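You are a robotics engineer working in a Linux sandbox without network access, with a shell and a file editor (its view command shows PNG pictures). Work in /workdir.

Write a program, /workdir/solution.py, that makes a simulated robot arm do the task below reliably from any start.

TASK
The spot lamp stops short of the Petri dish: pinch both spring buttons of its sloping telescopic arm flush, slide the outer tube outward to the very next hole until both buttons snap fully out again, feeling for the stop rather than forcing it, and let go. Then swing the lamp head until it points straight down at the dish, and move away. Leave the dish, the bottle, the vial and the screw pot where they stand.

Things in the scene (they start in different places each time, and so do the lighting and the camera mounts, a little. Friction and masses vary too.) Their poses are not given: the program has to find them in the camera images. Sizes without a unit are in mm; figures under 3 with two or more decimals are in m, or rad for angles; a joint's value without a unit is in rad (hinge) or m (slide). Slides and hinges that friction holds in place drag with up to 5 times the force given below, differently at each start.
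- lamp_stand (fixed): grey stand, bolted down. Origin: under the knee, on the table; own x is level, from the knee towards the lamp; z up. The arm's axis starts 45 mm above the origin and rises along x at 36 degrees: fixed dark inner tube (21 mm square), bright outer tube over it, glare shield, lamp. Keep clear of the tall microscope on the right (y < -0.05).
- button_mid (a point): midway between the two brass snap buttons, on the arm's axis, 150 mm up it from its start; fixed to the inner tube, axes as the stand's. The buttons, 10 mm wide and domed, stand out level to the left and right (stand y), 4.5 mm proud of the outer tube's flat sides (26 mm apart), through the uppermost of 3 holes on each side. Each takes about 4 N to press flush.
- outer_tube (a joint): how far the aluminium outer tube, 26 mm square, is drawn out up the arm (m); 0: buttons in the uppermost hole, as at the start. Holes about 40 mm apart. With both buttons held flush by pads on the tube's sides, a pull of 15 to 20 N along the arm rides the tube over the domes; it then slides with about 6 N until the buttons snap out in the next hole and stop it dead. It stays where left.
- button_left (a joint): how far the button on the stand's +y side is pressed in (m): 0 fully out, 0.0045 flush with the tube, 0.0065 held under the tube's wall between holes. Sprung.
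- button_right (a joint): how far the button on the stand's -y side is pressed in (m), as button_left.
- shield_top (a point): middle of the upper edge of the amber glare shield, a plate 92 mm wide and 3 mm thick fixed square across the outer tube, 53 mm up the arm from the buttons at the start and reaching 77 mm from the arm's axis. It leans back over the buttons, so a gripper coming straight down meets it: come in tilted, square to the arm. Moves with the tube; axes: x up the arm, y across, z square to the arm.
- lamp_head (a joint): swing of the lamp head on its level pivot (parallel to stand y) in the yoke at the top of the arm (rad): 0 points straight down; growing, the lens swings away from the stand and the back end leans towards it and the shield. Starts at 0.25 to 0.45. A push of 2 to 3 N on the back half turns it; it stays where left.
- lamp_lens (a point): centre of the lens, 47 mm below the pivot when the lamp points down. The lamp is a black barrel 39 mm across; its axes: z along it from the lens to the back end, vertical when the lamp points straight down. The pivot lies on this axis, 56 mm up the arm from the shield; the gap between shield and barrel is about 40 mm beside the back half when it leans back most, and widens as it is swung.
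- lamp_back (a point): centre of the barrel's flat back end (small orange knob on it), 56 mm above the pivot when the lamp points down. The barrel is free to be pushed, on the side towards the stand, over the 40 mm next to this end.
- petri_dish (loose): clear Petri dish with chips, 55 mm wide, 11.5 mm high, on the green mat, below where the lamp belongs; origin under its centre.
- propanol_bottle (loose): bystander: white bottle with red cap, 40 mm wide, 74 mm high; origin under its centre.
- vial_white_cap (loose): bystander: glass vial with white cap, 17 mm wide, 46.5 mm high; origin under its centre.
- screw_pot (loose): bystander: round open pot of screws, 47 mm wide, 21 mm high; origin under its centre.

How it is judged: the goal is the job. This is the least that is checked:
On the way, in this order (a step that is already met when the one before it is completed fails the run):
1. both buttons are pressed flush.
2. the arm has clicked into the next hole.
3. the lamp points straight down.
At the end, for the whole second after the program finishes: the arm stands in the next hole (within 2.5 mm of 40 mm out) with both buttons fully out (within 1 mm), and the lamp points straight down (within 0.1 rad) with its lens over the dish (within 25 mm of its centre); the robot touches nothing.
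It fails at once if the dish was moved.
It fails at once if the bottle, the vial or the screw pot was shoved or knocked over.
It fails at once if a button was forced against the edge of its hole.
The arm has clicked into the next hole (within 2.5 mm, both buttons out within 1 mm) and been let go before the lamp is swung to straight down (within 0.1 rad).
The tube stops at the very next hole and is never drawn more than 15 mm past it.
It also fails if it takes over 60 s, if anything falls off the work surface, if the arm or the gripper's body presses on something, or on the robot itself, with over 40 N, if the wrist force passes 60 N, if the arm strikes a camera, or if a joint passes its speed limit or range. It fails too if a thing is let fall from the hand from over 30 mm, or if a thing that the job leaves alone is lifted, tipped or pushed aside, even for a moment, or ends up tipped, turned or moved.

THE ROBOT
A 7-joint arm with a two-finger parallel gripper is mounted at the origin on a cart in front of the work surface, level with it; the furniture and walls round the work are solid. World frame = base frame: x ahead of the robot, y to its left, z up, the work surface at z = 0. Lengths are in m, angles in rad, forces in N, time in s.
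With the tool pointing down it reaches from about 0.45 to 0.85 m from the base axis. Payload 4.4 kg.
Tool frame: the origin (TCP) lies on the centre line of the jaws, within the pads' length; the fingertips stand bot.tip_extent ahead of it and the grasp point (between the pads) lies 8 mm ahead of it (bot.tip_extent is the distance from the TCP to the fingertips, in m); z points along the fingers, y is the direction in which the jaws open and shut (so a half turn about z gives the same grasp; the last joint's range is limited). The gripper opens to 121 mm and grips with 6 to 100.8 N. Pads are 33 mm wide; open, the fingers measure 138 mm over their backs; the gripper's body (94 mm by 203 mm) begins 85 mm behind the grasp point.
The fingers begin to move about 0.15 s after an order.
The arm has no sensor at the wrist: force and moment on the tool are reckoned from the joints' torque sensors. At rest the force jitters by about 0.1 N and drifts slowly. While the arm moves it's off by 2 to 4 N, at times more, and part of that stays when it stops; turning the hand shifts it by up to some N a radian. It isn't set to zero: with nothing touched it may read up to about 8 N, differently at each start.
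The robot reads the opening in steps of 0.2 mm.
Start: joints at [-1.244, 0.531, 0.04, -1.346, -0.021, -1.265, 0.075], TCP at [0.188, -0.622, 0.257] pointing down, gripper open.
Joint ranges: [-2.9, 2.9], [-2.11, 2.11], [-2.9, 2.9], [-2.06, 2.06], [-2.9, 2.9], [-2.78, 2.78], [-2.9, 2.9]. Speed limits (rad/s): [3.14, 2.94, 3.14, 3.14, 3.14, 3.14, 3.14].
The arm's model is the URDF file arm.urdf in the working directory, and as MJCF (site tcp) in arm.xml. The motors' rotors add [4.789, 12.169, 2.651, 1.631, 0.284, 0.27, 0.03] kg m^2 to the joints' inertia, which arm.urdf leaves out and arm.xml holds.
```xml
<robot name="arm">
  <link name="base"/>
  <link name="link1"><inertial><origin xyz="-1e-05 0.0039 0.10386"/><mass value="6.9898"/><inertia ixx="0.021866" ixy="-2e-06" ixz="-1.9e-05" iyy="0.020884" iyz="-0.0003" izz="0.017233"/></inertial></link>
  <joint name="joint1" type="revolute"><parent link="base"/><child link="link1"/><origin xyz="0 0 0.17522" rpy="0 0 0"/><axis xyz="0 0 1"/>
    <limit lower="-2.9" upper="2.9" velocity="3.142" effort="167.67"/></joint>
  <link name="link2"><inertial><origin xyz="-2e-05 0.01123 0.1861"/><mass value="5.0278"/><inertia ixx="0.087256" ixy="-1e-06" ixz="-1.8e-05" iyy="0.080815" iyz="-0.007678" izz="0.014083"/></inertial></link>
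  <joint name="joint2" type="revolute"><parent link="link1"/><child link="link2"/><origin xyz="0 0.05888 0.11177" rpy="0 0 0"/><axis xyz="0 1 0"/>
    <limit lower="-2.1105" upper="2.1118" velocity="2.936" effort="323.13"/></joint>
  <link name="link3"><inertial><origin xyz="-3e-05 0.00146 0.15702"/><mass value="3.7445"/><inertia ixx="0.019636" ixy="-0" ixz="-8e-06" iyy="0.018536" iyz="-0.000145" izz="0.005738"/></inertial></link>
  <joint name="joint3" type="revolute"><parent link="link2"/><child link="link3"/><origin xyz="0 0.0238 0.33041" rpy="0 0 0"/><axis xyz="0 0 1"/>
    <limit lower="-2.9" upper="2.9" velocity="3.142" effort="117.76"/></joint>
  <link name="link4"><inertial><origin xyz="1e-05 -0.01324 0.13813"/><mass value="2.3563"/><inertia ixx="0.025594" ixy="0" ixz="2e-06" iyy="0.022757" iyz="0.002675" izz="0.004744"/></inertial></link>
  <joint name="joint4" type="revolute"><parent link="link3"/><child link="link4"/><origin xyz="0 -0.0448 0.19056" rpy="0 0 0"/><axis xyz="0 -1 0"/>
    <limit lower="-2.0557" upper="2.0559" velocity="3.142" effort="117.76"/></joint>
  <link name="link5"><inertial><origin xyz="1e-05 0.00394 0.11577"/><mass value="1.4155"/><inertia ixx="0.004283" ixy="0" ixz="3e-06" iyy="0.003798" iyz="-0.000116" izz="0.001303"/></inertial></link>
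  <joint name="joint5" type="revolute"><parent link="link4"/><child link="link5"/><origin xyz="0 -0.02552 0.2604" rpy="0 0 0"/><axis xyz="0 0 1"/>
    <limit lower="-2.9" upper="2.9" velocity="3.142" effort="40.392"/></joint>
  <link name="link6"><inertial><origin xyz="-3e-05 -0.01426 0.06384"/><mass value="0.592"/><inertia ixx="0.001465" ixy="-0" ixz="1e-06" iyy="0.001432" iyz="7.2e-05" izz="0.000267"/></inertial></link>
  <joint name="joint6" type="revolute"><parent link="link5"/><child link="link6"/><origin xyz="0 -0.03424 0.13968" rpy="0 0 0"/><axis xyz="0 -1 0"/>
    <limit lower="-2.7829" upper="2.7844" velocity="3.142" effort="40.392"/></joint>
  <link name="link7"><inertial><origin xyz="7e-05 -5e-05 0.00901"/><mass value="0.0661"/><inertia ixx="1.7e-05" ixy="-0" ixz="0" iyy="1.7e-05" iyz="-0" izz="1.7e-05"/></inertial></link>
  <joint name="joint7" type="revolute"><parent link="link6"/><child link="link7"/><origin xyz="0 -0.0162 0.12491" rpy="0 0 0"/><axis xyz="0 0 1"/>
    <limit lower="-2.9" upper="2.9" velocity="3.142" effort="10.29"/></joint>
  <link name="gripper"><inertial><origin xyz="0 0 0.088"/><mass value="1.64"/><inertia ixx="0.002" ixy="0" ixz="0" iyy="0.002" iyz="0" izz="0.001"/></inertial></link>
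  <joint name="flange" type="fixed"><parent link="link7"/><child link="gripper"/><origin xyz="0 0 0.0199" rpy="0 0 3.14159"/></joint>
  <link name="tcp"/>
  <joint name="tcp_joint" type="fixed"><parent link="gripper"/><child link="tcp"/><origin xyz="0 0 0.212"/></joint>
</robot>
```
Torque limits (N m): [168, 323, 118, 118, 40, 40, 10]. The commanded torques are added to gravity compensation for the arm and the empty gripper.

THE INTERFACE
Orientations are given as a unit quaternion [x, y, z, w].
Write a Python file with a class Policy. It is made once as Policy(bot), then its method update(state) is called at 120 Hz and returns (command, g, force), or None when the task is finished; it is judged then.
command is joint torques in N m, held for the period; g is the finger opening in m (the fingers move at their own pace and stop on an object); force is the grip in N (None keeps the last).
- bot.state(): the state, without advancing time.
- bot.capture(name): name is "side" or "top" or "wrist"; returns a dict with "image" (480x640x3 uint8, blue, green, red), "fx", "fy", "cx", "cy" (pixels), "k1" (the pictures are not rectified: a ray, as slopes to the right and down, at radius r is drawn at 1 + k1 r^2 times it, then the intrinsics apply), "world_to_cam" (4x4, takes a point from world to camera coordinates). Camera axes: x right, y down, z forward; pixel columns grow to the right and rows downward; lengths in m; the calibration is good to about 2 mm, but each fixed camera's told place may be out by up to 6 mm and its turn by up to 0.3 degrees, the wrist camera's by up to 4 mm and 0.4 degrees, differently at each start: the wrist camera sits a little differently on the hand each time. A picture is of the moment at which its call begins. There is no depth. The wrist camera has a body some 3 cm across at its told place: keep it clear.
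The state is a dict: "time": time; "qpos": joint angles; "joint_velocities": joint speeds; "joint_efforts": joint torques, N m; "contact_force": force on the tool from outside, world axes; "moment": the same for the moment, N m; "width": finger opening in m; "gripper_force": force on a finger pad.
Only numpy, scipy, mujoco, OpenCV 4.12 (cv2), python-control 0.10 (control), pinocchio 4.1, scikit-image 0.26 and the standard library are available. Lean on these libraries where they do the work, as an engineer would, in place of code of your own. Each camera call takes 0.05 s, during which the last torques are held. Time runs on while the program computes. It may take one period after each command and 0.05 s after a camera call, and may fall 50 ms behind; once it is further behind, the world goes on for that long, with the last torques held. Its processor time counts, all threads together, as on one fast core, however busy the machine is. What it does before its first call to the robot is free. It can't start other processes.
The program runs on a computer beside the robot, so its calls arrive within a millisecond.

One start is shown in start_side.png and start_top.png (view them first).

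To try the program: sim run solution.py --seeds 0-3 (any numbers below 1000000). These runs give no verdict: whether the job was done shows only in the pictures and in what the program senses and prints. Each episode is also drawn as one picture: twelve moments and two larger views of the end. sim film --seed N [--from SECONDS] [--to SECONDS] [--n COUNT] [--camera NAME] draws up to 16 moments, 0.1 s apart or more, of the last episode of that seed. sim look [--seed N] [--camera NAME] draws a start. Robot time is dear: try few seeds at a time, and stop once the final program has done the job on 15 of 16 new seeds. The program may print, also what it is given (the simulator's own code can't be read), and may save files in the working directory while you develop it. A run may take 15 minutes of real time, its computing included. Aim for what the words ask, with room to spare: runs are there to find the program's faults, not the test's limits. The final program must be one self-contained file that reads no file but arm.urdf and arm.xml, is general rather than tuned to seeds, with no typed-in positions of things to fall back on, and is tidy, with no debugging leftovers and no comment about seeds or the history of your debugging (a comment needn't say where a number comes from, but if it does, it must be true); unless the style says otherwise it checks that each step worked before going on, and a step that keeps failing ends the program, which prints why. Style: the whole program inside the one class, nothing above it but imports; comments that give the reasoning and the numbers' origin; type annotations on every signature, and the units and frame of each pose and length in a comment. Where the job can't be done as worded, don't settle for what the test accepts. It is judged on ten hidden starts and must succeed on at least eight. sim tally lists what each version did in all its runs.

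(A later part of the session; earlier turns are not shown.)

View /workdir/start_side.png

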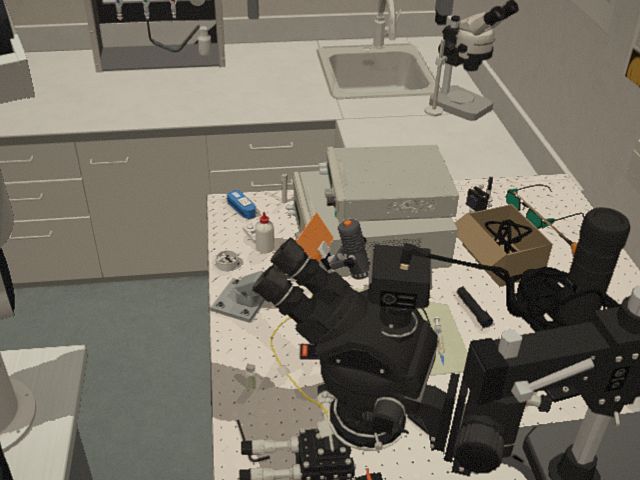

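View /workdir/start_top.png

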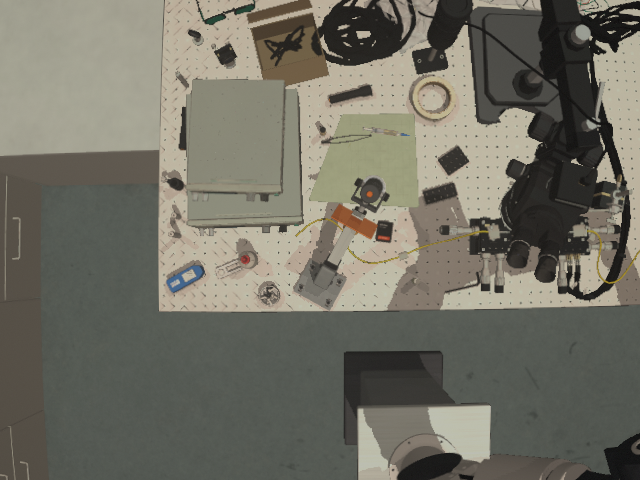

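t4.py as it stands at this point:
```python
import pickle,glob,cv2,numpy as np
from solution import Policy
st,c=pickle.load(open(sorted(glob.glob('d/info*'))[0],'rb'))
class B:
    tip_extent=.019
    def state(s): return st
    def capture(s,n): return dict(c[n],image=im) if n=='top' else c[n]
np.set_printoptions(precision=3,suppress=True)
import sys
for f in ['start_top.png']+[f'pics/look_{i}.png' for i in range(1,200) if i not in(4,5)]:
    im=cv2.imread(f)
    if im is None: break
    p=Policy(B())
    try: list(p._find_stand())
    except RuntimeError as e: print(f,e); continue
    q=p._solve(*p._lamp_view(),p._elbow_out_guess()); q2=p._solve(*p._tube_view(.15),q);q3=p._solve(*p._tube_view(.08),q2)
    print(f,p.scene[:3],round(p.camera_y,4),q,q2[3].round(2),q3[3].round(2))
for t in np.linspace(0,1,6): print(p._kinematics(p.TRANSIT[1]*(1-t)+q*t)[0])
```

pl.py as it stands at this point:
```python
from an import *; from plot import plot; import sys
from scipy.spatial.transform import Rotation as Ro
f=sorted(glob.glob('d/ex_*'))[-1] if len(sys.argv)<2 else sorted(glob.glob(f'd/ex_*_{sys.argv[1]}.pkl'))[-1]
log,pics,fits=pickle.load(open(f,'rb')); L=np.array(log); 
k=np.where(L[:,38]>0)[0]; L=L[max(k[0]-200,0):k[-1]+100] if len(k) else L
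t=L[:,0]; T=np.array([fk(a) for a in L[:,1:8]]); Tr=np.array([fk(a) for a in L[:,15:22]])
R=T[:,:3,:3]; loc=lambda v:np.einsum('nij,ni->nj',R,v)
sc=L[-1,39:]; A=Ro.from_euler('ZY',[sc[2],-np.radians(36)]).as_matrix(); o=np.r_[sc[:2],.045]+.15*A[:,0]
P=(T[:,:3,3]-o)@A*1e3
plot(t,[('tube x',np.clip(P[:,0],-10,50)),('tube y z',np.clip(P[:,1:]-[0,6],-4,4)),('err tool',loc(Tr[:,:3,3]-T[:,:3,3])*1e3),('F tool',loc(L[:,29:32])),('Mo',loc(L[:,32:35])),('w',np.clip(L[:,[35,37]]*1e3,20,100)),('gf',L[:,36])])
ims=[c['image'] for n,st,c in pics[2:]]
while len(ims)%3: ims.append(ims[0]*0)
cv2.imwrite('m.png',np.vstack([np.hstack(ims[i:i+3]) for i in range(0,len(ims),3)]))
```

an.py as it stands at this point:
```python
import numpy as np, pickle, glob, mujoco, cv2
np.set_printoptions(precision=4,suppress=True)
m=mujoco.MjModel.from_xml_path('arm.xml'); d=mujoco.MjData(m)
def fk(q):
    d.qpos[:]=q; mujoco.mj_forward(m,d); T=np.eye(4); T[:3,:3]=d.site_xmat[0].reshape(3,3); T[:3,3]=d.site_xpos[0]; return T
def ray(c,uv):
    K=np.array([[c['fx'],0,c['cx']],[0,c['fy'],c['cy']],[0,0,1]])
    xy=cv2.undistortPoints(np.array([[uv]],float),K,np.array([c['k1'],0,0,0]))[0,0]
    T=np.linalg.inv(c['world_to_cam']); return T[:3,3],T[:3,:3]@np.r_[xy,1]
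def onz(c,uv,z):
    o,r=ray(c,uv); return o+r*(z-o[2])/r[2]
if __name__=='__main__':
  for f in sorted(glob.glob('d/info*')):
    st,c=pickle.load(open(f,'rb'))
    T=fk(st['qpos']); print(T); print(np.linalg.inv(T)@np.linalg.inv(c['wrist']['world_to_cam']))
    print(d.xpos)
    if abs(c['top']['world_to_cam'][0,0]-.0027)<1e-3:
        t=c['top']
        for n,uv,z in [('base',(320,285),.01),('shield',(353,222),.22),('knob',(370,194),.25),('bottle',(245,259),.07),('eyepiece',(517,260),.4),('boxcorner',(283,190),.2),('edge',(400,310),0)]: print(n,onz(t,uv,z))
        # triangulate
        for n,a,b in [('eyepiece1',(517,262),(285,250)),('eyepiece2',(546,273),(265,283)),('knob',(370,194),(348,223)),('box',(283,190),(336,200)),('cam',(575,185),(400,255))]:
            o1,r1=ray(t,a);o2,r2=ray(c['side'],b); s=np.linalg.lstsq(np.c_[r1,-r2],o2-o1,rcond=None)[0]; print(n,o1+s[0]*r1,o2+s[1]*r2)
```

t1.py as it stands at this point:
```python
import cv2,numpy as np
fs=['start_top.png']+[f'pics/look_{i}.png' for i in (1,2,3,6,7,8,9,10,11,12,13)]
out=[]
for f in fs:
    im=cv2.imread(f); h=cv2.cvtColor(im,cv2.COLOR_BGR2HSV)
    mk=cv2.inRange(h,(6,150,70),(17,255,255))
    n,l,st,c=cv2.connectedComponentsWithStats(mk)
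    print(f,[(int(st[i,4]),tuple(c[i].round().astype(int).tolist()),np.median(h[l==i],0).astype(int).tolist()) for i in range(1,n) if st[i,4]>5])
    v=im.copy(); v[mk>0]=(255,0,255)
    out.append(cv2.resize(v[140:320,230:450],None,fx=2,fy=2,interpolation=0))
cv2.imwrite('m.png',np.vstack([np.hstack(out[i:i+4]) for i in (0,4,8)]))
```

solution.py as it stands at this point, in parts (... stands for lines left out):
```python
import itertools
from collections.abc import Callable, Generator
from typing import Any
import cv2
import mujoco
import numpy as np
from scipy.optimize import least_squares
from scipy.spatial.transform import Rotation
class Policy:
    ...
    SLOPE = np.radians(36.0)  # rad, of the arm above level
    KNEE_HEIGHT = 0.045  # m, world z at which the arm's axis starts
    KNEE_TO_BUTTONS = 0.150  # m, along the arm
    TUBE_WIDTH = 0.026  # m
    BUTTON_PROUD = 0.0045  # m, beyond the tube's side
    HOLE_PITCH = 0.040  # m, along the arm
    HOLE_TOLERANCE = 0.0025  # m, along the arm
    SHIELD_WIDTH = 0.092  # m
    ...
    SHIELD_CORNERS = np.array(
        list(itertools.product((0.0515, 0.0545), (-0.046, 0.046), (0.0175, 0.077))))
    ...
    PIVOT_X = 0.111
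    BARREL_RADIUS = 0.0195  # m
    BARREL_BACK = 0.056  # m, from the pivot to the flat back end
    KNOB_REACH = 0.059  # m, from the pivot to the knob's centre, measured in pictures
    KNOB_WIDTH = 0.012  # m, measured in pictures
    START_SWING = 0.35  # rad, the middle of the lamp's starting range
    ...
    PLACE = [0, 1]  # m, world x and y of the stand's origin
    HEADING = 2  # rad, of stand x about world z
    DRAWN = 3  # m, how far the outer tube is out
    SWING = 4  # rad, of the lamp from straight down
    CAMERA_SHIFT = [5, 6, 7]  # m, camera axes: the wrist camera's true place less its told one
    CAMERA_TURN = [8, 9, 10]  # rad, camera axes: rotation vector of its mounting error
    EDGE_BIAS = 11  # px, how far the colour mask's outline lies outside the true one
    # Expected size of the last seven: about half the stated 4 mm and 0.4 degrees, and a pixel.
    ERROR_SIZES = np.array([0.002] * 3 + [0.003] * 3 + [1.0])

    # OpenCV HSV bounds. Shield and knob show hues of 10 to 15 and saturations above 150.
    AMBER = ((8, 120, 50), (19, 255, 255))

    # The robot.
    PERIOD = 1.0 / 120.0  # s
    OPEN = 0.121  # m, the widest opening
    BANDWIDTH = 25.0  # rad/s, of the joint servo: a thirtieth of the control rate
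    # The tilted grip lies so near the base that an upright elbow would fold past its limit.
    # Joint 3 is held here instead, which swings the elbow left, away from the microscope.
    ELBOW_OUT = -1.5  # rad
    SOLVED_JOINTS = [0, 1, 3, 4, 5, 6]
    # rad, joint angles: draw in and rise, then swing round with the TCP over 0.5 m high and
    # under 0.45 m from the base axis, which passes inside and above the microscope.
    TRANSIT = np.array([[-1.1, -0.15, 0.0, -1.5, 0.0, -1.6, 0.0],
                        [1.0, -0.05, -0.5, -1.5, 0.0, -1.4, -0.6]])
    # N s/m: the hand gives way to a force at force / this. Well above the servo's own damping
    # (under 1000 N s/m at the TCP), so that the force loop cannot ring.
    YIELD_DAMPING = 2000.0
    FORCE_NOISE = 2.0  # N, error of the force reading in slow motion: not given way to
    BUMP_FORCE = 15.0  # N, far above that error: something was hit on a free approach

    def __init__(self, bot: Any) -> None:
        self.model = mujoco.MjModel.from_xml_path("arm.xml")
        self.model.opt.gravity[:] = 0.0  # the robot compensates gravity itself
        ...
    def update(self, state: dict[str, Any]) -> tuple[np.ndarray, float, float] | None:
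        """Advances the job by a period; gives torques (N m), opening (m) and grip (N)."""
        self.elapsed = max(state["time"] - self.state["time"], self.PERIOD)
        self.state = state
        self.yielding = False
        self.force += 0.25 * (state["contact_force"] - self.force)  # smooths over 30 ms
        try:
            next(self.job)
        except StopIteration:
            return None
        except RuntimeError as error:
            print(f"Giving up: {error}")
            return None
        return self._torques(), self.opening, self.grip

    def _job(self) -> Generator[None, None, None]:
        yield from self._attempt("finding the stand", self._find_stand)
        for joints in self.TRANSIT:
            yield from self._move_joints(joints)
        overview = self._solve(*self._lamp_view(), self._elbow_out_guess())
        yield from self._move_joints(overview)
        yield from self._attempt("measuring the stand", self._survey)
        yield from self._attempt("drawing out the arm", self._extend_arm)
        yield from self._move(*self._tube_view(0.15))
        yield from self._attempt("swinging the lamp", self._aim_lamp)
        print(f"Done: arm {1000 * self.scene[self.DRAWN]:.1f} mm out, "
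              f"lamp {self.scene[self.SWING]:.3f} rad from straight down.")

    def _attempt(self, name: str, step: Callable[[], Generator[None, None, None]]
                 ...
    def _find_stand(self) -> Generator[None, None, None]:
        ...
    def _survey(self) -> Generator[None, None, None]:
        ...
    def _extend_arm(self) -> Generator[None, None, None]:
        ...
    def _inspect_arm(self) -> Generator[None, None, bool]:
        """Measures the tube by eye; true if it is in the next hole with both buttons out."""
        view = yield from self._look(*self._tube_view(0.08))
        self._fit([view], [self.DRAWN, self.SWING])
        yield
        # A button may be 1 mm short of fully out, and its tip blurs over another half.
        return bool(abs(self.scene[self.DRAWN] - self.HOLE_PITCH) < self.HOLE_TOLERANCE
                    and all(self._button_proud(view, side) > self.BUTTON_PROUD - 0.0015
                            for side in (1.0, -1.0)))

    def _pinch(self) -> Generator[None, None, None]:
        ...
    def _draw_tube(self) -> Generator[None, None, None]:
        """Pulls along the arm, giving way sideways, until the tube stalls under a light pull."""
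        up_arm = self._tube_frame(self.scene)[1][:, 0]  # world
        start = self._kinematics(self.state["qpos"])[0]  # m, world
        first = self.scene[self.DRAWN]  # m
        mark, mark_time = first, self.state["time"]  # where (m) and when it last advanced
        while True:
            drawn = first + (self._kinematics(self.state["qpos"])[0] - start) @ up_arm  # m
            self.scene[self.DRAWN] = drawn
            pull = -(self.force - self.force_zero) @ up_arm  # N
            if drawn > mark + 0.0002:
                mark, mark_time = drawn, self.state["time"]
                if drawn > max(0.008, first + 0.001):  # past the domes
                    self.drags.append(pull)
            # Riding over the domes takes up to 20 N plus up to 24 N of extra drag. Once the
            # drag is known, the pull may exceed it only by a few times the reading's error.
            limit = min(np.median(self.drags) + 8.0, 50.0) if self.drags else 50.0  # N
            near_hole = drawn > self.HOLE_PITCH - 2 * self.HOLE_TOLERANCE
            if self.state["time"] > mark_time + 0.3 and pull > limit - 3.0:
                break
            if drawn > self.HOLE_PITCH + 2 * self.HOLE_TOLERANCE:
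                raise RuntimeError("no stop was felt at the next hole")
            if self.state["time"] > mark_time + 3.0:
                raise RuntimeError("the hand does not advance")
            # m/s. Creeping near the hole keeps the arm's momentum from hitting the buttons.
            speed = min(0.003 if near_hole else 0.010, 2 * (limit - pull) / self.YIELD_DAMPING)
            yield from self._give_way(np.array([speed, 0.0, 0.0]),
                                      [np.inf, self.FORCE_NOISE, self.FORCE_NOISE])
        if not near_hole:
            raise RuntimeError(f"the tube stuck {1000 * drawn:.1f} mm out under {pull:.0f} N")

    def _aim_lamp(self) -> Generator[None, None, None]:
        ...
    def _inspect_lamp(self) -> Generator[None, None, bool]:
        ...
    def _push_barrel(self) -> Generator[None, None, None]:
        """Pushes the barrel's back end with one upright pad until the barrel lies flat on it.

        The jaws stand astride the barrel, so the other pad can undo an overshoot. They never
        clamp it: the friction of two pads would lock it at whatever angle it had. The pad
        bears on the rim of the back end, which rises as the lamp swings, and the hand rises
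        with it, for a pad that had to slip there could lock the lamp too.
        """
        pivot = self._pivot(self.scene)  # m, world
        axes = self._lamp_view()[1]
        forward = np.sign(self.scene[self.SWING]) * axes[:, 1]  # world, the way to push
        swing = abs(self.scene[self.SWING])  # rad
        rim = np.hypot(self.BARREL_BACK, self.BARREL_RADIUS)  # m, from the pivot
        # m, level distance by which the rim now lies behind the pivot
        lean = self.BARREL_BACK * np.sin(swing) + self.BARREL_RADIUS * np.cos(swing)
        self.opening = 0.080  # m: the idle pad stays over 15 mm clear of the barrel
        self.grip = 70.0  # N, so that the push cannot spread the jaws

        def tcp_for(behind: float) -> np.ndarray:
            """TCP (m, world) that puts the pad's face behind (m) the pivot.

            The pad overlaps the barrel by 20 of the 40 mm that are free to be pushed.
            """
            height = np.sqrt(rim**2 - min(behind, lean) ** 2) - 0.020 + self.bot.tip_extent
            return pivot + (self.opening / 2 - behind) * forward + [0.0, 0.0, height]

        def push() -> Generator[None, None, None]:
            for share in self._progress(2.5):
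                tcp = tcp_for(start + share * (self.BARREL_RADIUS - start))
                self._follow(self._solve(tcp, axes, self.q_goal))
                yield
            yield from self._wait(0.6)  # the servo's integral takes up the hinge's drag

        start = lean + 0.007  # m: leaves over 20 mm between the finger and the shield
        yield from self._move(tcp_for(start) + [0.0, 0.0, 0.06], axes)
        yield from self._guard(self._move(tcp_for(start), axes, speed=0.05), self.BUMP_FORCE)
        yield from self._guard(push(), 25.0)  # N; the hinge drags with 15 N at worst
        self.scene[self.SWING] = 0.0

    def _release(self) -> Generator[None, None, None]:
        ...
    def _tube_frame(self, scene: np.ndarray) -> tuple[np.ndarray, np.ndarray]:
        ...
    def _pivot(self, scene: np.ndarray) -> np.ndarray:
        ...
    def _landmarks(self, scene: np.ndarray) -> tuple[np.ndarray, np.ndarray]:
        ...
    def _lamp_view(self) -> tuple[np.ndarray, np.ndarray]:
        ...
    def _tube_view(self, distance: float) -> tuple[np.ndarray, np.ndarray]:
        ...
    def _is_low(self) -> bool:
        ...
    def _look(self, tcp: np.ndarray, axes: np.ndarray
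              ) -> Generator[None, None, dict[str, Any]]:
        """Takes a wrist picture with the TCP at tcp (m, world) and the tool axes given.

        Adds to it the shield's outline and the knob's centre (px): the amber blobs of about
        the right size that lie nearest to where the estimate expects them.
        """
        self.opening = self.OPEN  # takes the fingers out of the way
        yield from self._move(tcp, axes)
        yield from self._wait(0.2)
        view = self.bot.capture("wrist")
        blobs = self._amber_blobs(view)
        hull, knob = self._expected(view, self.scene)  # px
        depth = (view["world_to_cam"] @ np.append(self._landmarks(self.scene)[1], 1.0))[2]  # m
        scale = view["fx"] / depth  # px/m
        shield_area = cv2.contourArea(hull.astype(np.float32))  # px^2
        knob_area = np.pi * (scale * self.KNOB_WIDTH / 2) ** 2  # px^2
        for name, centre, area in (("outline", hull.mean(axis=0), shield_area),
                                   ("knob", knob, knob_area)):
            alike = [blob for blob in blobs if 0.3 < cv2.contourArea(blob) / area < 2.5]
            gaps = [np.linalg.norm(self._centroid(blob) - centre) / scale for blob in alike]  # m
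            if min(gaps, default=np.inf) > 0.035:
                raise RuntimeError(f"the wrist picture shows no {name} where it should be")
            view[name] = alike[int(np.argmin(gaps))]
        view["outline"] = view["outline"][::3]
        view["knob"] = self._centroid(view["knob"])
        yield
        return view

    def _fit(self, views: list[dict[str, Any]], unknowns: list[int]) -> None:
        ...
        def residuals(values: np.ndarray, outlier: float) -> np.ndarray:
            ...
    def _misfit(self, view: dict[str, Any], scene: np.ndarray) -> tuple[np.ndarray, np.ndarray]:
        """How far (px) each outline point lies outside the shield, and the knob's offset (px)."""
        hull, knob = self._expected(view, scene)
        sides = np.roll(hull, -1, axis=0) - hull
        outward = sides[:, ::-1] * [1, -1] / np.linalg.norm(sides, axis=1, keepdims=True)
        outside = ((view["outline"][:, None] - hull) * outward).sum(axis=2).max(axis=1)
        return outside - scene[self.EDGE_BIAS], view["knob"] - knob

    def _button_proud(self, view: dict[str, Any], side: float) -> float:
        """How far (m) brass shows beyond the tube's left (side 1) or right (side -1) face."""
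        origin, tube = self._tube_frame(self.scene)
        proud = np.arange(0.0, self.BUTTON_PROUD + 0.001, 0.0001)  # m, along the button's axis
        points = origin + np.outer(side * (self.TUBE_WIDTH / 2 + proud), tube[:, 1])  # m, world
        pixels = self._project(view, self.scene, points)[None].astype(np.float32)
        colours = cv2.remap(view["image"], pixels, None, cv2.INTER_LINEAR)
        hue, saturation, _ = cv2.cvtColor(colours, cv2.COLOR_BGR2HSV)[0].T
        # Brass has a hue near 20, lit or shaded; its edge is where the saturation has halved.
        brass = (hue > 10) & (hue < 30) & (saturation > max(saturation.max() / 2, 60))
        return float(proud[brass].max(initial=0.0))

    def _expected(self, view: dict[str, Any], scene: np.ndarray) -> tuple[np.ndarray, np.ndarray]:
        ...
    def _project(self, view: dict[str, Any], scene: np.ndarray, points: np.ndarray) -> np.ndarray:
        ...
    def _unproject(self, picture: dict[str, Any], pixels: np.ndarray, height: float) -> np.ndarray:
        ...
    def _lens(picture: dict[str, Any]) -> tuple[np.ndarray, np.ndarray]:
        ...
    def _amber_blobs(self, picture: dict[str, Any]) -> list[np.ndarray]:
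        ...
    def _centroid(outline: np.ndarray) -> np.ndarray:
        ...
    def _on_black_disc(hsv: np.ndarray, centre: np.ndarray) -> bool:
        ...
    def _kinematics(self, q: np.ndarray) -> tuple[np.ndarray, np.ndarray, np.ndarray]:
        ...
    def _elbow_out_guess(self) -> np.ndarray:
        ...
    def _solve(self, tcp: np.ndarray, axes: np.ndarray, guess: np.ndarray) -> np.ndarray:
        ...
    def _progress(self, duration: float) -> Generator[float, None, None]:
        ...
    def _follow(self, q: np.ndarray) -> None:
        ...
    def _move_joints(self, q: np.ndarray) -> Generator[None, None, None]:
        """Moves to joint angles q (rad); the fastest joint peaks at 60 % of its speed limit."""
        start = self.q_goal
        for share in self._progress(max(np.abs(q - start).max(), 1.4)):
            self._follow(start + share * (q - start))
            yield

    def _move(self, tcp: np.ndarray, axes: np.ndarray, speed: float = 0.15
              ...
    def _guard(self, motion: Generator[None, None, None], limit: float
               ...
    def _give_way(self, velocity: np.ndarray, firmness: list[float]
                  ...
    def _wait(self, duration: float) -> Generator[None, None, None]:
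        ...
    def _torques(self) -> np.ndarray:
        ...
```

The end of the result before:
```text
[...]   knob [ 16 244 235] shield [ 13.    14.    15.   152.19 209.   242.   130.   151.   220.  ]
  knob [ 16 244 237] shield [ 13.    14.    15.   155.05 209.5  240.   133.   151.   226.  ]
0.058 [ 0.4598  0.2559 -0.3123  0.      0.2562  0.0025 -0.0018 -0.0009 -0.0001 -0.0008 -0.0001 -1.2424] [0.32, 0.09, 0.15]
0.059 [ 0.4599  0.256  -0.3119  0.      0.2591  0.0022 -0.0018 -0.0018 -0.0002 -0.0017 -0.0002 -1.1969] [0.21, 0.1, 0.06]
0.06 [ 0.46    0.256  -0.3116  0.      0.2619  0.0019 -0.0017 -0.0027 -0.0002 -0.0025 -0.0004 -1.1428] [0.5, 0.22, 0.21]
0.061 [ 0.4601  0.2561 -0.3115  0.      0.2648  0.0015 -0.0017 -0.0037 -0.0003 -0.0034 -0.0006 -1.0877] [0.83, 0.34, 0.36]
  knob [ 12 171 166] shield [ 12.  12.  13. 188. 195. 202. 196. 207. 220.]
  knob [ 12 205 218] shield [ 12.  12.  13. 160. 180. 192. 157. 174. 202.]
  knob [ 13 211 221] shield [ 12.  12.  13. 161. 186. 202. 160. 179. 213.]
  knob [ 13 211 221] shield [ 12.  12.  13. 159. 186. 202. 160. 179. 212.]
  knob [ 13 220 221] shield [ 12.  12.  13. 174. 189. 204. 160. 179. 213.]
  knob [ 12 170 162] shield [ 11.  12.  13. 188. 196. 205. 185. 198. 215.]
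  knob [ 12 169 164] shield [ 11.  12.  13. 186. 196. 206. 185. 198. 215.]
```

```bash
cd /workdir; sed -i 's/AMBER = ((8, 120, 50), (19, 255, 255))/AMBER = ((8, 110, 50), (20, 255, 255))/; s/show hues of 10 to 15 and/show hues of 10 to 16 and/' solution.py; python t4.py 2>&1 | cut -c1-60; cat solution.py tail.py > dev.py; sim run dev.py --seeds 4-6; python pl.py
```

View /workdir/p.png

```text
[ WARN:0@0.542] global loadsave.cpp:275 findDecoder imread_(
start_top.png [ 0.442  0.23  -0.509] -0.0245 [ 0.732  0.983 
pics/look_1.png [ 0.455  0.264 -0.317] -0.0245 [ 0.734  1.03
pics/look_2.png [ 0.439  0.195 -0.485] -0.0245 [ 0.689  0.97
pics/look_3.png [ 0.435  0.186 -0.389] -0.0245 [ 0.685  0.98
pics/look_6.png [ 0.424  0.221 -0.493] -0.0245 [ 0.756  0.96
pics/look_7.png [ 0.442  0.244 -0.475] -0.0245 [ 0.745  0.99
pics/look_8.png [ 0.446  0.21  -0.47 ] -0.0245 [ 0.695  0.98
pics/look_9.png [ 0.455  0.271 -0.509] -0.0245 [ 0.752  1.00
pics/look_10.png [ 0.429  0.261 -0.335] -0.0245 [ 0.789  1.0
pics/look_11.png [ 0.447  0.183 -0.357] -0.0245 [ 0.657  1. 
pics/look_12.png [ 0.452  0.212 -0.498] -0.0245 [ 0.685  0.9
pics/look_13.png [ 0.408  0.208 -0.527] -0.0245 [ 0.772  0.9
[0.408 0.162 0.508]
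[0.427 0.141 0.458]
[0.449 0.124 0.424]
[0.476 0.111 0.399]
[0.51  0.102 0.379]
[0.548 0.098 0.358]
seed 4: ran (35.46 s)
  peaks (forces smoothed over 0.04 s; joint_speed as a share of its limit): {'wrist_N': 23.86, 'joint_speed': 0.67}
  printed:
    7.5 fit 0.039 [ 0.4688  0.2185 -0.5285  0.      0.3697  0.0001  0.0013 -0.0022 -0.0013  0.0002  0.0002 -1.3302] [(0.35, 0.27), (0.4, 0.17)]
    8.4 fit 0.040 [ 0.4688  0.2183 -0.5283  0.      0.3643  0.0001  0.002  -0.0042 -0.0026 -0.0004  0.0001 -1.2389] [(0.3, 0.24), (0.42, 0.04), (0.25, 0.15)]
    9.4 fit 0.005 [-0.0001  0.3639] [(0.18, 0.04)]
    20.8 release w=0.0259 gf=70.0 tube [37.9926 -0.1116  5.9848] pivot [ -0.1116 -95.7517  62.17  ] drawn 0.041
    23.5 fit 0.003 [0.0406 0.3634] [(0.22, 0.18)]
       proud 1.0 3.8
       proud -1.0 4.7
    26.4 fit 0.006 [0.0406 0.3615] [(0.29, 0.01)]
    31.4 release w=0.0800 gf=4.5 tube [200.1696  -0.0733  32.7577] pivot [ -0.0733  20.0737 -55.0751] drawn 0.0406
    34.1 fit 0.005 [0.0408 0.0148] [(0.27, 0.07)]
    Done: arm 40.8 mm out, lamp 0.015 rad from straight down.
    saved 1585
seed 5: ran (35.68 s)
  peaks (forces smoothed over 0.04 s; joint_speed as a share of its limit): {'wrist_N': 23.97, 'joint_speed': 0.66}
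  printed:
    7.5 fit 0.030 [ 0.4658  0.2448 -0.4822  0.      0.4624 -0.0015  0.0024 -0.0001  0.0017  0.0006  0.0004 -1.3552] [(0.45, 0.19), (0.33, 0.14)]
    8.4 fit 0.044 [ 0.466   0.245  -0.4847  0.      0.4577 -0.0015  0.0029 -0.0017  0.001   0.0006  0.0004 -1.3558] [(0.53, 0.18), (0.32, 0.04), (0.3, 0.1)]
    9.4 fit 0.004 [0.0002 0.4615] [(0.32, 0.03)]
    21.0 release w=0.0259 gf=70.0 tube [38.7938 -0.2699  5.9528] pivot [ -0.2699 -95.7474  62.2065] drawn 0.0418
    23.8 fit 0.005 [0.0414 0.4608] [(0.28, 0.46)]
       proud 1.0 4.6
       proud -1.0 3.7
    26.6 fit 0.007 [0.0411 0.453 ] [(0.4, 0.24)]
    31.7 release w=0.0800 gf=4.1 tube [200.6477  -0.0166  32.7705] pivot [ -0.0166  20.0539 -55.0766] drawn 0.0411
    34.4 fit 0.002 [0.0408 0.0163] [(0.33, 0.26)]
    Done: arm 40.8 mm out, lamp 0.016 rad from straight down.
    saved 1588
seed 6: ran (35.18 s)
  peaks (forces smoothed over 0.04 s; joint_speed as a share of its limit): {'wrist_N': 17.83, 'joint_speed': 0.64}
  printed:
    7.5 fit 0.030 [ 0.4602  0.2038 -0.4537  0.      0.2716 -0.001  -0.0008 -0.001  -0.0002 -0.0003  0.0001 -1.0266] [(0.33, 0.14), (0.27, 0.13)]
    8.4 fit 0.044 [ 0.4604  0.2043 -0.4568  0.      0.271  -0.0011 -0.0003 -0.0009 -0.002  -0.0004 -0.0001 -1.0419] [(0.37, 0.09), (0.39, 0.23), (0.3, 0.12)]
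    9.4 fit 0.004 [-0.    0.27] [(0.18, 0.03)]
    20.5 release w=0.0259 gf=70.0 tube [38.0143  0.0581  5.9833] pivot [  0.0581 -95.7705  62.1856] drawn 0.041
    23.3 fit 0.003 [0.0406 0.268 ] [(0.35, 0.04)]
       proud 1.0 4.3
       proud -1.0 4.3
    26.1 fit 0.002 [0.0405 0.2661] [(0.3, 0.05)]
    31.2 release w=0.0800 gf=3.9 tube [200.0823  -0.0964  32.7512] pivot [ -0.0964  20.0878 -55.0774] drawn 0.0405
    33.9 fit 0.004 [0.0406 0.0055] [(0.28, 0.07)]
    Done: arm 40.6 mm out, lamp 0.005 rad from straight down.
    saved 1587
seed 4 drawn, picture: /workdir/pics/film_8_4.png
seed 5 drawn, picture: /workdir/pics/film_8_5.png
seed 6 drawn, picture: /workdir/pics/film_8_6.png
3 run
```

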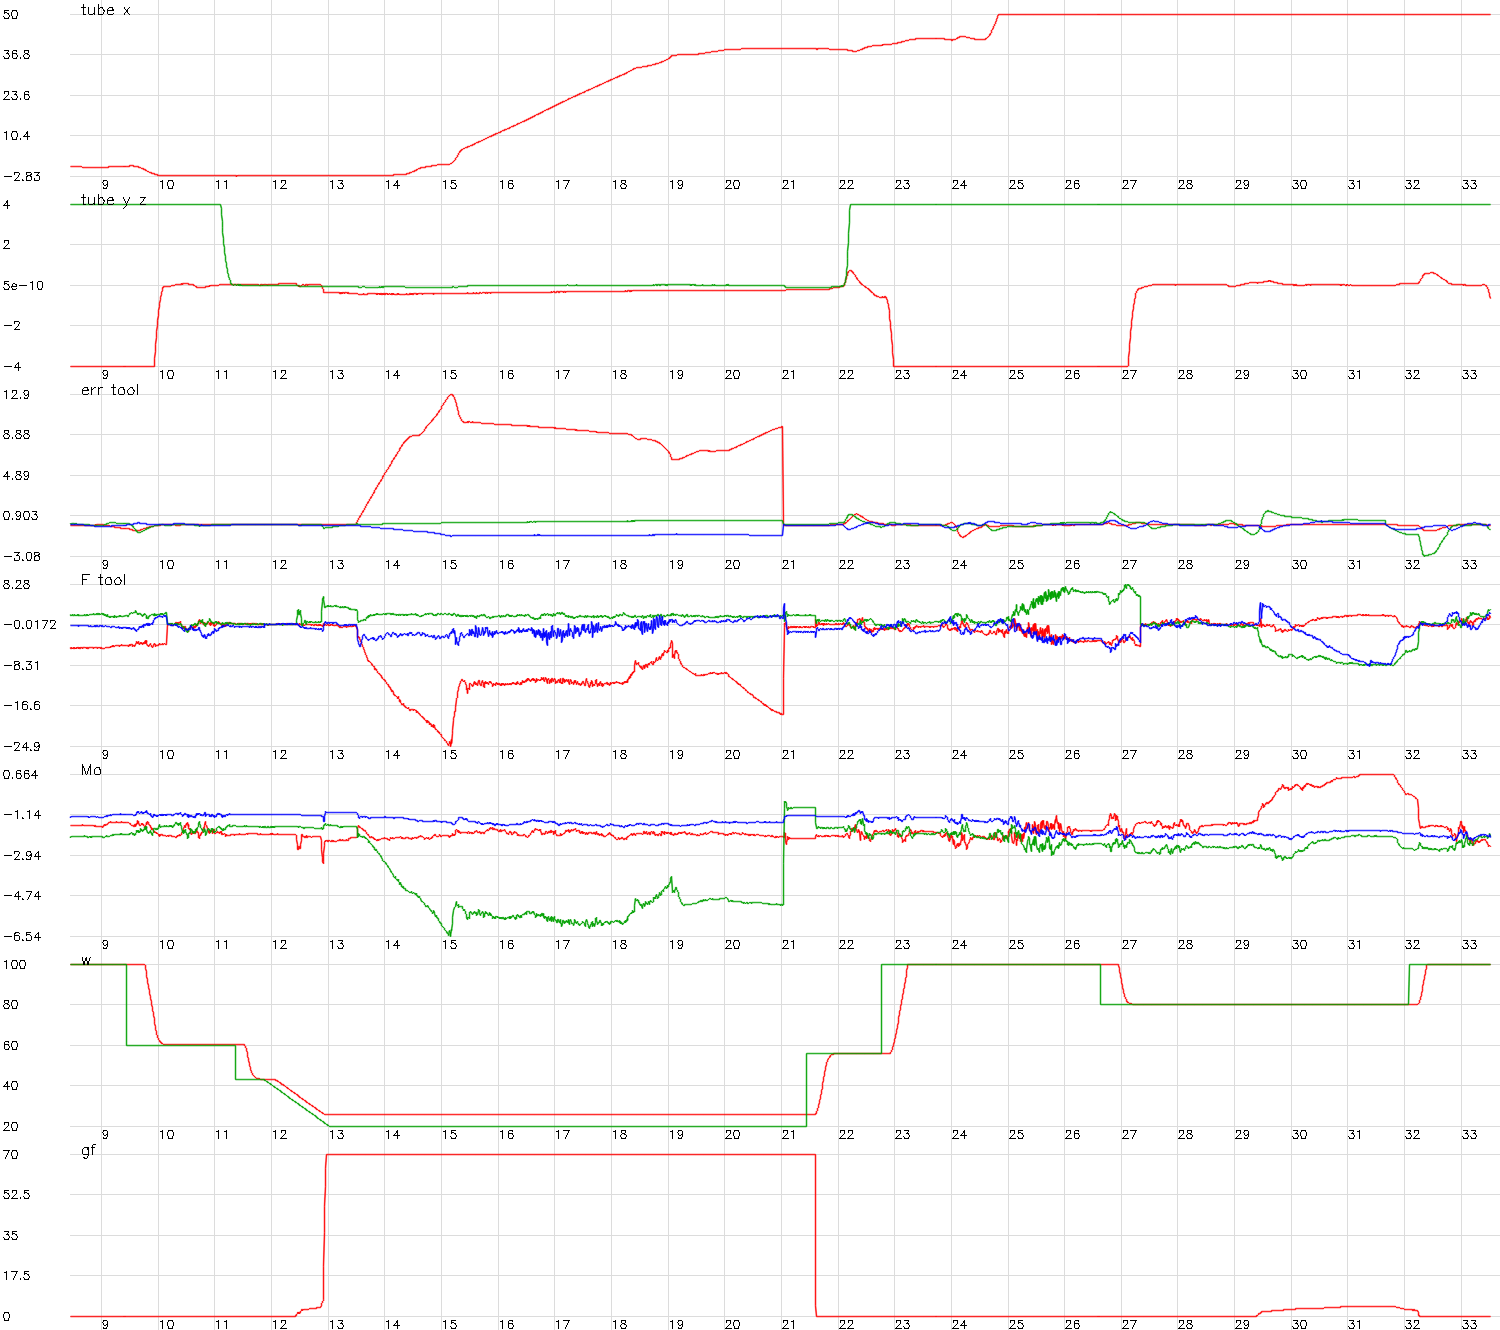

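```bash
cd /workdir; python - <<'E'
s=open('solution.py').read()
def rep(a,b,n=1):
    global s
    assert s.count(a)==n,a
    s=s.replace(a,b)
rep('''        # A button may be 1 mm short of fully out, and its tip blurs over another half.
        return bool(abs(self.scene[self.DRAWN] - self.HOLE_PITCH) < self.HOLE_TOLERANCE
                    and all(self._button_proud(view, side) > self.BUTTON_PROUD - 0.0015
                            for side in (1.0, -1.0)))
''','''        # m. Adding the two sides cancels any sideways error of the estimate. A button may be
        # 1 mm short of fully out, and each tip loses up to half a millimetre to blur.
        proud = self._button_proud(view, 1.0) + self._button_proud(view, -1.0)
        return bool(abs(self.scene[self.DRAWN] - self.HOLE_PITCH) < self.HOLE_TOLERANCE
                    and proud > 2 * self.BUTTON_PROUD - 0.002)
''')
rep("self.BUTTON_PROUD + 0.001, 0.0001","self.BUTTON_PROUD + 0.002, 0.0001")
rep('''            The pad overlaps the barrel by 20 of the 40 mm that are free to be pushed.
            """
            height = np.sqrt(rim**2 - min(behind, lean) ** 2) - 0.020 + self.bot.tip_extent
            return pivot + (self.opening / 2 - behind) * forward + [0.0, 0.0, height]
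''','''            The pad overlaps the barrel by about 20 of the 40 mm that are free to be pushed.
            It gains a little on the rim as it goes, so that its friction helps the swing.
            """
            touching = min(behind, lean)  # m
            tips = np.sqrt(rim**2 - touching**2) - 0.022 + 0.15 * (lean - touching)  # m, up
            return (pivot + (self.opening / 2 - behind) * forward
                    + [0.0, 0.0, tips + self.bot.tip_extent])
''')
rep("self._guard(push(), 25.0)  # N; the hinge drags with 15 N at worst","self._guard(push(), 30.0)  # N, twice the hinge's worst drag")
rep('''        print(f"Done:''','''        # m, world: from above the lamp, higher still and back towards the robot.
        tcp, axes = self._lamp_view()
        yield from self._move(tcp + [-0.12, 0.05, 0.08], axes)
        yield from self._wait(0.2)
        print(f"Done:''')
rep('max(state["time"] - self.state["time"], self.PERIOD)','(state["time"] - self.state["time"]) or self.PERIOD')
rep('view["outline"] = view["outline"][::3]','view["shield"] = view["shield"][::3]')
rep('view["outline"]','view["shield"]')
rep('(("outline", hull','(("shield", hull')
rep("the fastest joint peaks at 60 % of its speed limit.","no joint passes 1.9 rad/s (the limits are near 3).")
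open('solution.py','w').write(s)
E
for s in $(seq 100 129); do sim look --seed $s --camera top; done >/dev/null; python t4.py 2>&1 | cut -c1-130 | tail -38
python - <<'E'
from an import *
log,pics,fits=pickle.load(open(sorted(glob.glob('d/ex_*'))[-1],'rb'))
for r in (log[1500],log[2200],log[3500]):
    T=fk(r[1:8]); M=np.zeros((7,7)); mujoco.mj_fullM(m,d,M); J=np.zeros((6,7)); mujoco.mj_jacSite(m,d,J[:3],J[3:],0)
    print(r[0],np.linalg.eigvalsh(np.linalg.inv(J@np.linalg.inv(M)@J.T)[:3,:3])*40)
E
```

View /workdir/pics/film_8_5.png

```text
start_top.png [ 0.442  0.23  -0.509] -0.0245 [ 0.732  0.983 -1.5   -1.093  1.012 -1.775 -1.461] -1.87 -1.89
pics/look_1.png [ 0.455  0.264 -0.317] -0.0245 [ 0.734  1.031 -1.5   -0.948  1.084 -1.824 -1.512] -1.85 -1.86
pics/look_2.png [ 0.439  0.195 -0.485] -0.0245 [ 0.689  0.977 -1.5   -1.111  1.003 -1.768 -1.544] -1.94 -1.95
pics/look_3.png [ 0.435  0.186 -0.389] -0.0245 [ 0.685  0.984 -1.5   -1.091  1.013 -1.776 -1.626] -1.98 -1.99
pics/look_6.png [ 0.424  0.221 -0.493] -0.0245 [ 0.756  0.963 -1.5   -1.145  0.985 -1.755 -1.499] -1.92 -1.94
pics/look_7.png [ 0.442  0.244 -0.475] -0.0245 [ 0.745  0.992 -1.5   -1.068  1.025 -1.784 -1.458] -1.86 -1.88
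pics/look_8.png [ 0.446  0.21  -0.47 ] -0.0245 [ 0.695  0.989 -1.5   -1.077  1.02  -1.781 -1.521] -1.91 -1.92
pics/look_9.png [ 0.455  0.271 -0.509] -0.0245 [ 0.752  1.007 -1.5   -1.025  1.046 -1.799 -1.375] -1.78 -1.8
pics/look_10.png [ 0.429  0.261 -0.335] -0.0245 [ 0.789  1.002 -1.5   -1.039  1.039 -1.794 -1.526] -1.9 -1.9
pics/look_11.png [ 0.447  0.183 -0.357] -0.0245 [ 0.657  1.    -1.5   -1.046  1.036 -1.792 -1.643] -1.97 -1.97
pics/look_12.png [ 0.452  0.212 -0.498] -0.0245 [ 0.685  0.992 -1.5   -1.068  1.025 -1.784 -1.495] -1.89 -1.9
pics/look_13.png [ 0.408  0.208 -0.527] -0.0245 [ 0.772  0.937 -1.5   -1.207  0.951 -1.729 -1.506] -1.96 -1.98
pics/look_14.png [ 0.444  0.244 -0.563] -0.0245 [ 0.748  0.981 -1.5   -1.1    1.008 -1.772 -1.397] -1.83 -1.85
pics/look_15.png [ 0.437  0.217 -0.439] -0.0245 [ 0.722  0.985 -1.5   -1.088  1.014 -1.777 -1.536] -1.92 -1.93
pics/look_16.png [ 0.437  0.204 -0.444] -0.0245 [ 0.704  0.982 -1.5   -1.096  1.01  -1.774 -1.556] -1.94 -1.95
pics/look_17.png [ 0.418  0.205 -0.329] -0.0245 [ 0.746  0.977 -1.5   -1.11   1.003 -1.768 -1.642] -2.0 -2.0
pics/look_18.png [ 0.452  0.219 -0.495] -0.0245 [ 0.694  0.994 -1.5   -1.062  1.028 -1.786 -1.484] -1.88 -1.89
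pics/look_19.png [ 0.449  0.242 -0.401] -0.0245 [ 0.727  1.008 -1.5   -1.021  1.048 -1.8   -1.506] -1.88 -1.89
pics/look_20.png [ 0.433  0.199 -0.454] -0.0245 [ 0.707  0.975 -1.5   -1.114  1.001 -1.767 -1.561] -1.95 -1.96
pics/look_21.png [ 0.433  0.202 -0.32 ] -0.0245 [ 0.714  0.993 -1.5   -1.067  1.025 -1.784 -1.643] -1.98 -1.98
pics/look_22.png [ 0.449  0.213 -0.468] -0.0245 [ 0.692  0.994 -1.5   -1.064  1.026 -1.785 -1.514] -1.9 -1.91
pics/look_23.png [ 0.421  0.242 -0.479] -0.0245 [ 0.788  0.968 -1.5   -1.133  0.991 -1.759 -1.471] -1.9 -1.92
pics/look_24.png [ 0.432  0.225 -0.451] -0.0245 [ 0.743  0.98  -1.5   -1.102  1.007 -1.771 -1.516] -1.92 -1.93
Traceback (most recent call last):
  File "/workdir/t4.py", line 16, in <module>
    q=p._solve(*p._lamp_view(),p._elbow_out_guess()); q2=p._solve(*p._tube_view(.15),q);q3=p._solve(*p._tube_view(.08),q2)
                                                         ~~~~~~~~^^^^^^^^^^^^^^^^^^^^^^
  File "/workdir/solution.py", line 558, in _solve
    raise RuntimeError(f"the hand cannot reach {np.round(tcp, 3)}")
RuntimeError: the hand cannot reach [0.439 0.133 0.255]
12.8 [ 583.8264  772.7884 1525.2036]
18.6333 [ 569.9576  751.9516 1501.3952]
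29.5667 [ 434.0305  673.4611 2185.8127]
```

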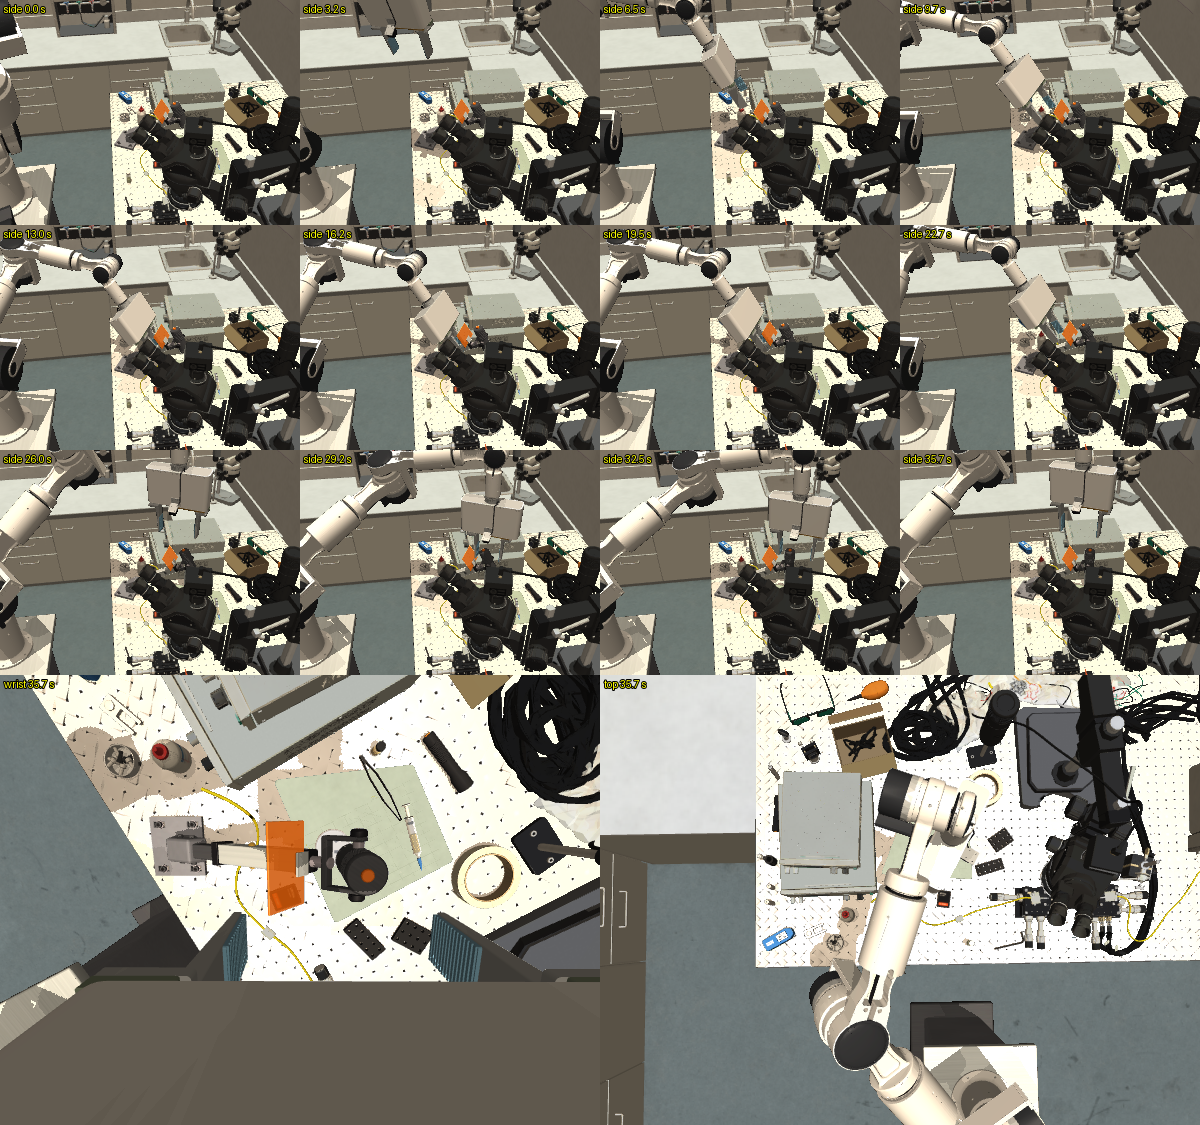

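```bash
cd /workdir; python - <<'E'
s=open('solution.py').read()
def rep(a,b,n=1):
    global s
    assert s.count(a)==n,a
    s=s.replace(a,b)
rep('''Well above the servo's own damping
    # (under 1000 N s/m at the TCP), so that the force loop cannot ring.
    YIELD_DAMPING = 2000.0''','''Twice the servo's own damping
    # (up to 1500 N s/m at the TCP in the tilted grip), so that the force loop does not ring.
    YIELD_DAMPING = 3000.0''')
rep('''            # m/s. Creeping near the hole keeps the arm's momentum from hitting the buttons.
            speed = min(0.003 if near_hole else 0.010, 2 * (limit - pull) / self.YIELD_DAMPING)''','''            # m/s: 1 mm/s for each newton left below the limit. Creeping near the hole keeps
            # the arm's momentum from hitting the buttons.
            speed = min(0.003 if near_hole else 0.010, 0.001 * (limit - pull))''')
open('solution.py','w').write(s)
E
cat > t8.py <<'E'
import pickle,glob,cv2,numpy as np
from solution import Policy
st,c=pickle.load(open(sorted(glob.glob('d/info*'))[0],'rb'))
class B:
    tip_extent=.019
    def state(s): return st
    def capture(s,n): return dict(c[n],image=im) if n=='top' else c[n]
np.set_printoptions(precision=3,suppress=True)
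sift=cv2.SIFT_create(); k0,d0=sift.detectAndCompute(c['top']['image'],None)
for i in range(1,44):
    if i in(4,5): continue
    im=cv2.imread(f'pics/look_{i}.png'); p=Policy(B())
    try: list(p._find_stand())
    except RuntimeError as e: print(i,'RAW',e)
    k,d=sift.detectAndCompute(im,None); mm=[a for a,b in cv2.BFMatcher().knnMatch(d,d0,2) if a.distance<.7*b.distance]
    H,_=cv2.findHomography(np.float32([k[a.queryIdx].pt for a in mm]),np.float32([k0[a.trainIdx].pt for a in mm]),cv2.RANSAC,2)
    im=cv2.warpPerspective(im,H,(640,480),flags=cv2.INTER_NEAREST); p=Policy(B()); p.model.jnt_range[:]=[-4,4]
    try: list(p._find_stand())
    except RuntimeError as e: print(i,e); continue
    q=p._solve(*p._lamp_view(),p._elbow_out_guess()); o=[]
    for dd in(.15,.08,0): q=p._solve(*p._tube_view(dd),q); o.append(q[3])
    print(i,p.scene[:3],np.array(o))
E
python t8.py
```

```text
1 [ 0.455  0.264 -0.317] [-1.854 -1.857 -1.842]
2 [ 0.45   0.207 -0.506] [-1.898 -1.911 -1.906]
3 [ 0.445  0.201 -0.383] [-1.948 -1.951 -1.938]
6 [ 0.461  0.226 -0.522] [-1.843 -1.858 -1.855]
7 [ 0.461  0.248 -0.45 ] [-1.832 -1.844 -1.837]
8 [ 0.455  0.21  -0.427] [-1.905 -1.911 -1.9  ]
9 [ 0.457  0.26  -0.515] [-1.796 -1.816 -1.816]
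10 [ 0.452  0.263 -0.337] [-1.855 -1.86  -1.847]
11 [ 0.465  0.207 -0.355] [-1.909 -1.909 -1.891]
12 [ 0.463  0.198 -0.495] [-1.889 -1.899 -1.891]
13 [ 0.448  0.223 -0.528] [-1.869 -1.887 -1.886]
14 [ 0.464  0.231 -0.532] [-1.827 -1.844 -1.842]
15 [ 0.465  0.213 -0.411] [-1.886 -1.89  -1.877]
16 [ 0.449  0.235 -0.491] [-1.86  -1.875 -1.873]
17 [ 0.45   0.198 -0.3  ] [-1.961 -1.958 -1.94 ]
18 [ 0.462  0.239 -0.479] [-1.835 -1.848 -1.843]
19 [ 0.459  0.264 -0.417] [-1.818 -1.829 -1.821]
20 [ 0.466  0.187 -0.424] [-1.916 -1.919 -1.904]
21 [ 0.459  0.224 -0.346] [-1.899 -1.901 -1.884]
22 [ 0.463  0.235 -0.444] [-1.849 -1.859 -1.85 ]
23 [ 0.457  0.252 -0.457] [-1.828 -1.842 -1.837]
24 [ 0.464  0.226 -0.411] [-1.87  -1.876 -1.864]
25 [ 0.446  0.196 -0.37 ] [-1.955 -1.957 -1.943]
26 [ 0.448  0.253 -0.537] [-1.815 -1.838 -1.841]
27 [ 0.445  0.196 -0.403] [-1.948 -1.952 -1.94 ]
28 [ 0.458  0.192 -0.35 ] [-1.942 -1.941 -1.924]
29 [ 0.46   0.235 -0.348] [-1.881 -1.884 -1.868]
30 [ 0.448  0.26  -0.316] [-1.873 -1.877 -1.862]
31 [ 0.459  0.195 -0.438] [-1.915 -1.92  -1.909]
32 [ 0.463  0.263 -0.493] [-1.788 -1.806 -1.804]
33 [ 0.464  0.242 -0.487] [-1.824 -1.839 -1.834]
34 [ 0.462  0.189 -0.401] [-1.926 -1.928 -1.913]
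35 [ 0.46   0.208 -0.412] [-1.903 -1.907 -1.894]
36 [ 0.462  0.195 -0.481] [-1.898 -1.905 -1.896]
37 [ 0.459  0.188 -0.497] [-1.909 -1.917 -1.909]
38 [ 0.46   0.25  -0.355] [-1.855 -1.859 -1.845]
39 [ 0.46   0.227 -0.5  ] [-1.849 -1.863 -1.858]
40 [ 0.443  0.257 -0.272] [-1.896 -1.898 -1.881]
41 [ 0.445  0.2   -0.311] [-1.965 -1.963 -1.947]
42 [ 0.458  0.221 -0.433] [-1.882 -1.889 -1.879]
43 [ 0.463  0.251 -0.335] [-1.855 -1.858 -1.842]
```

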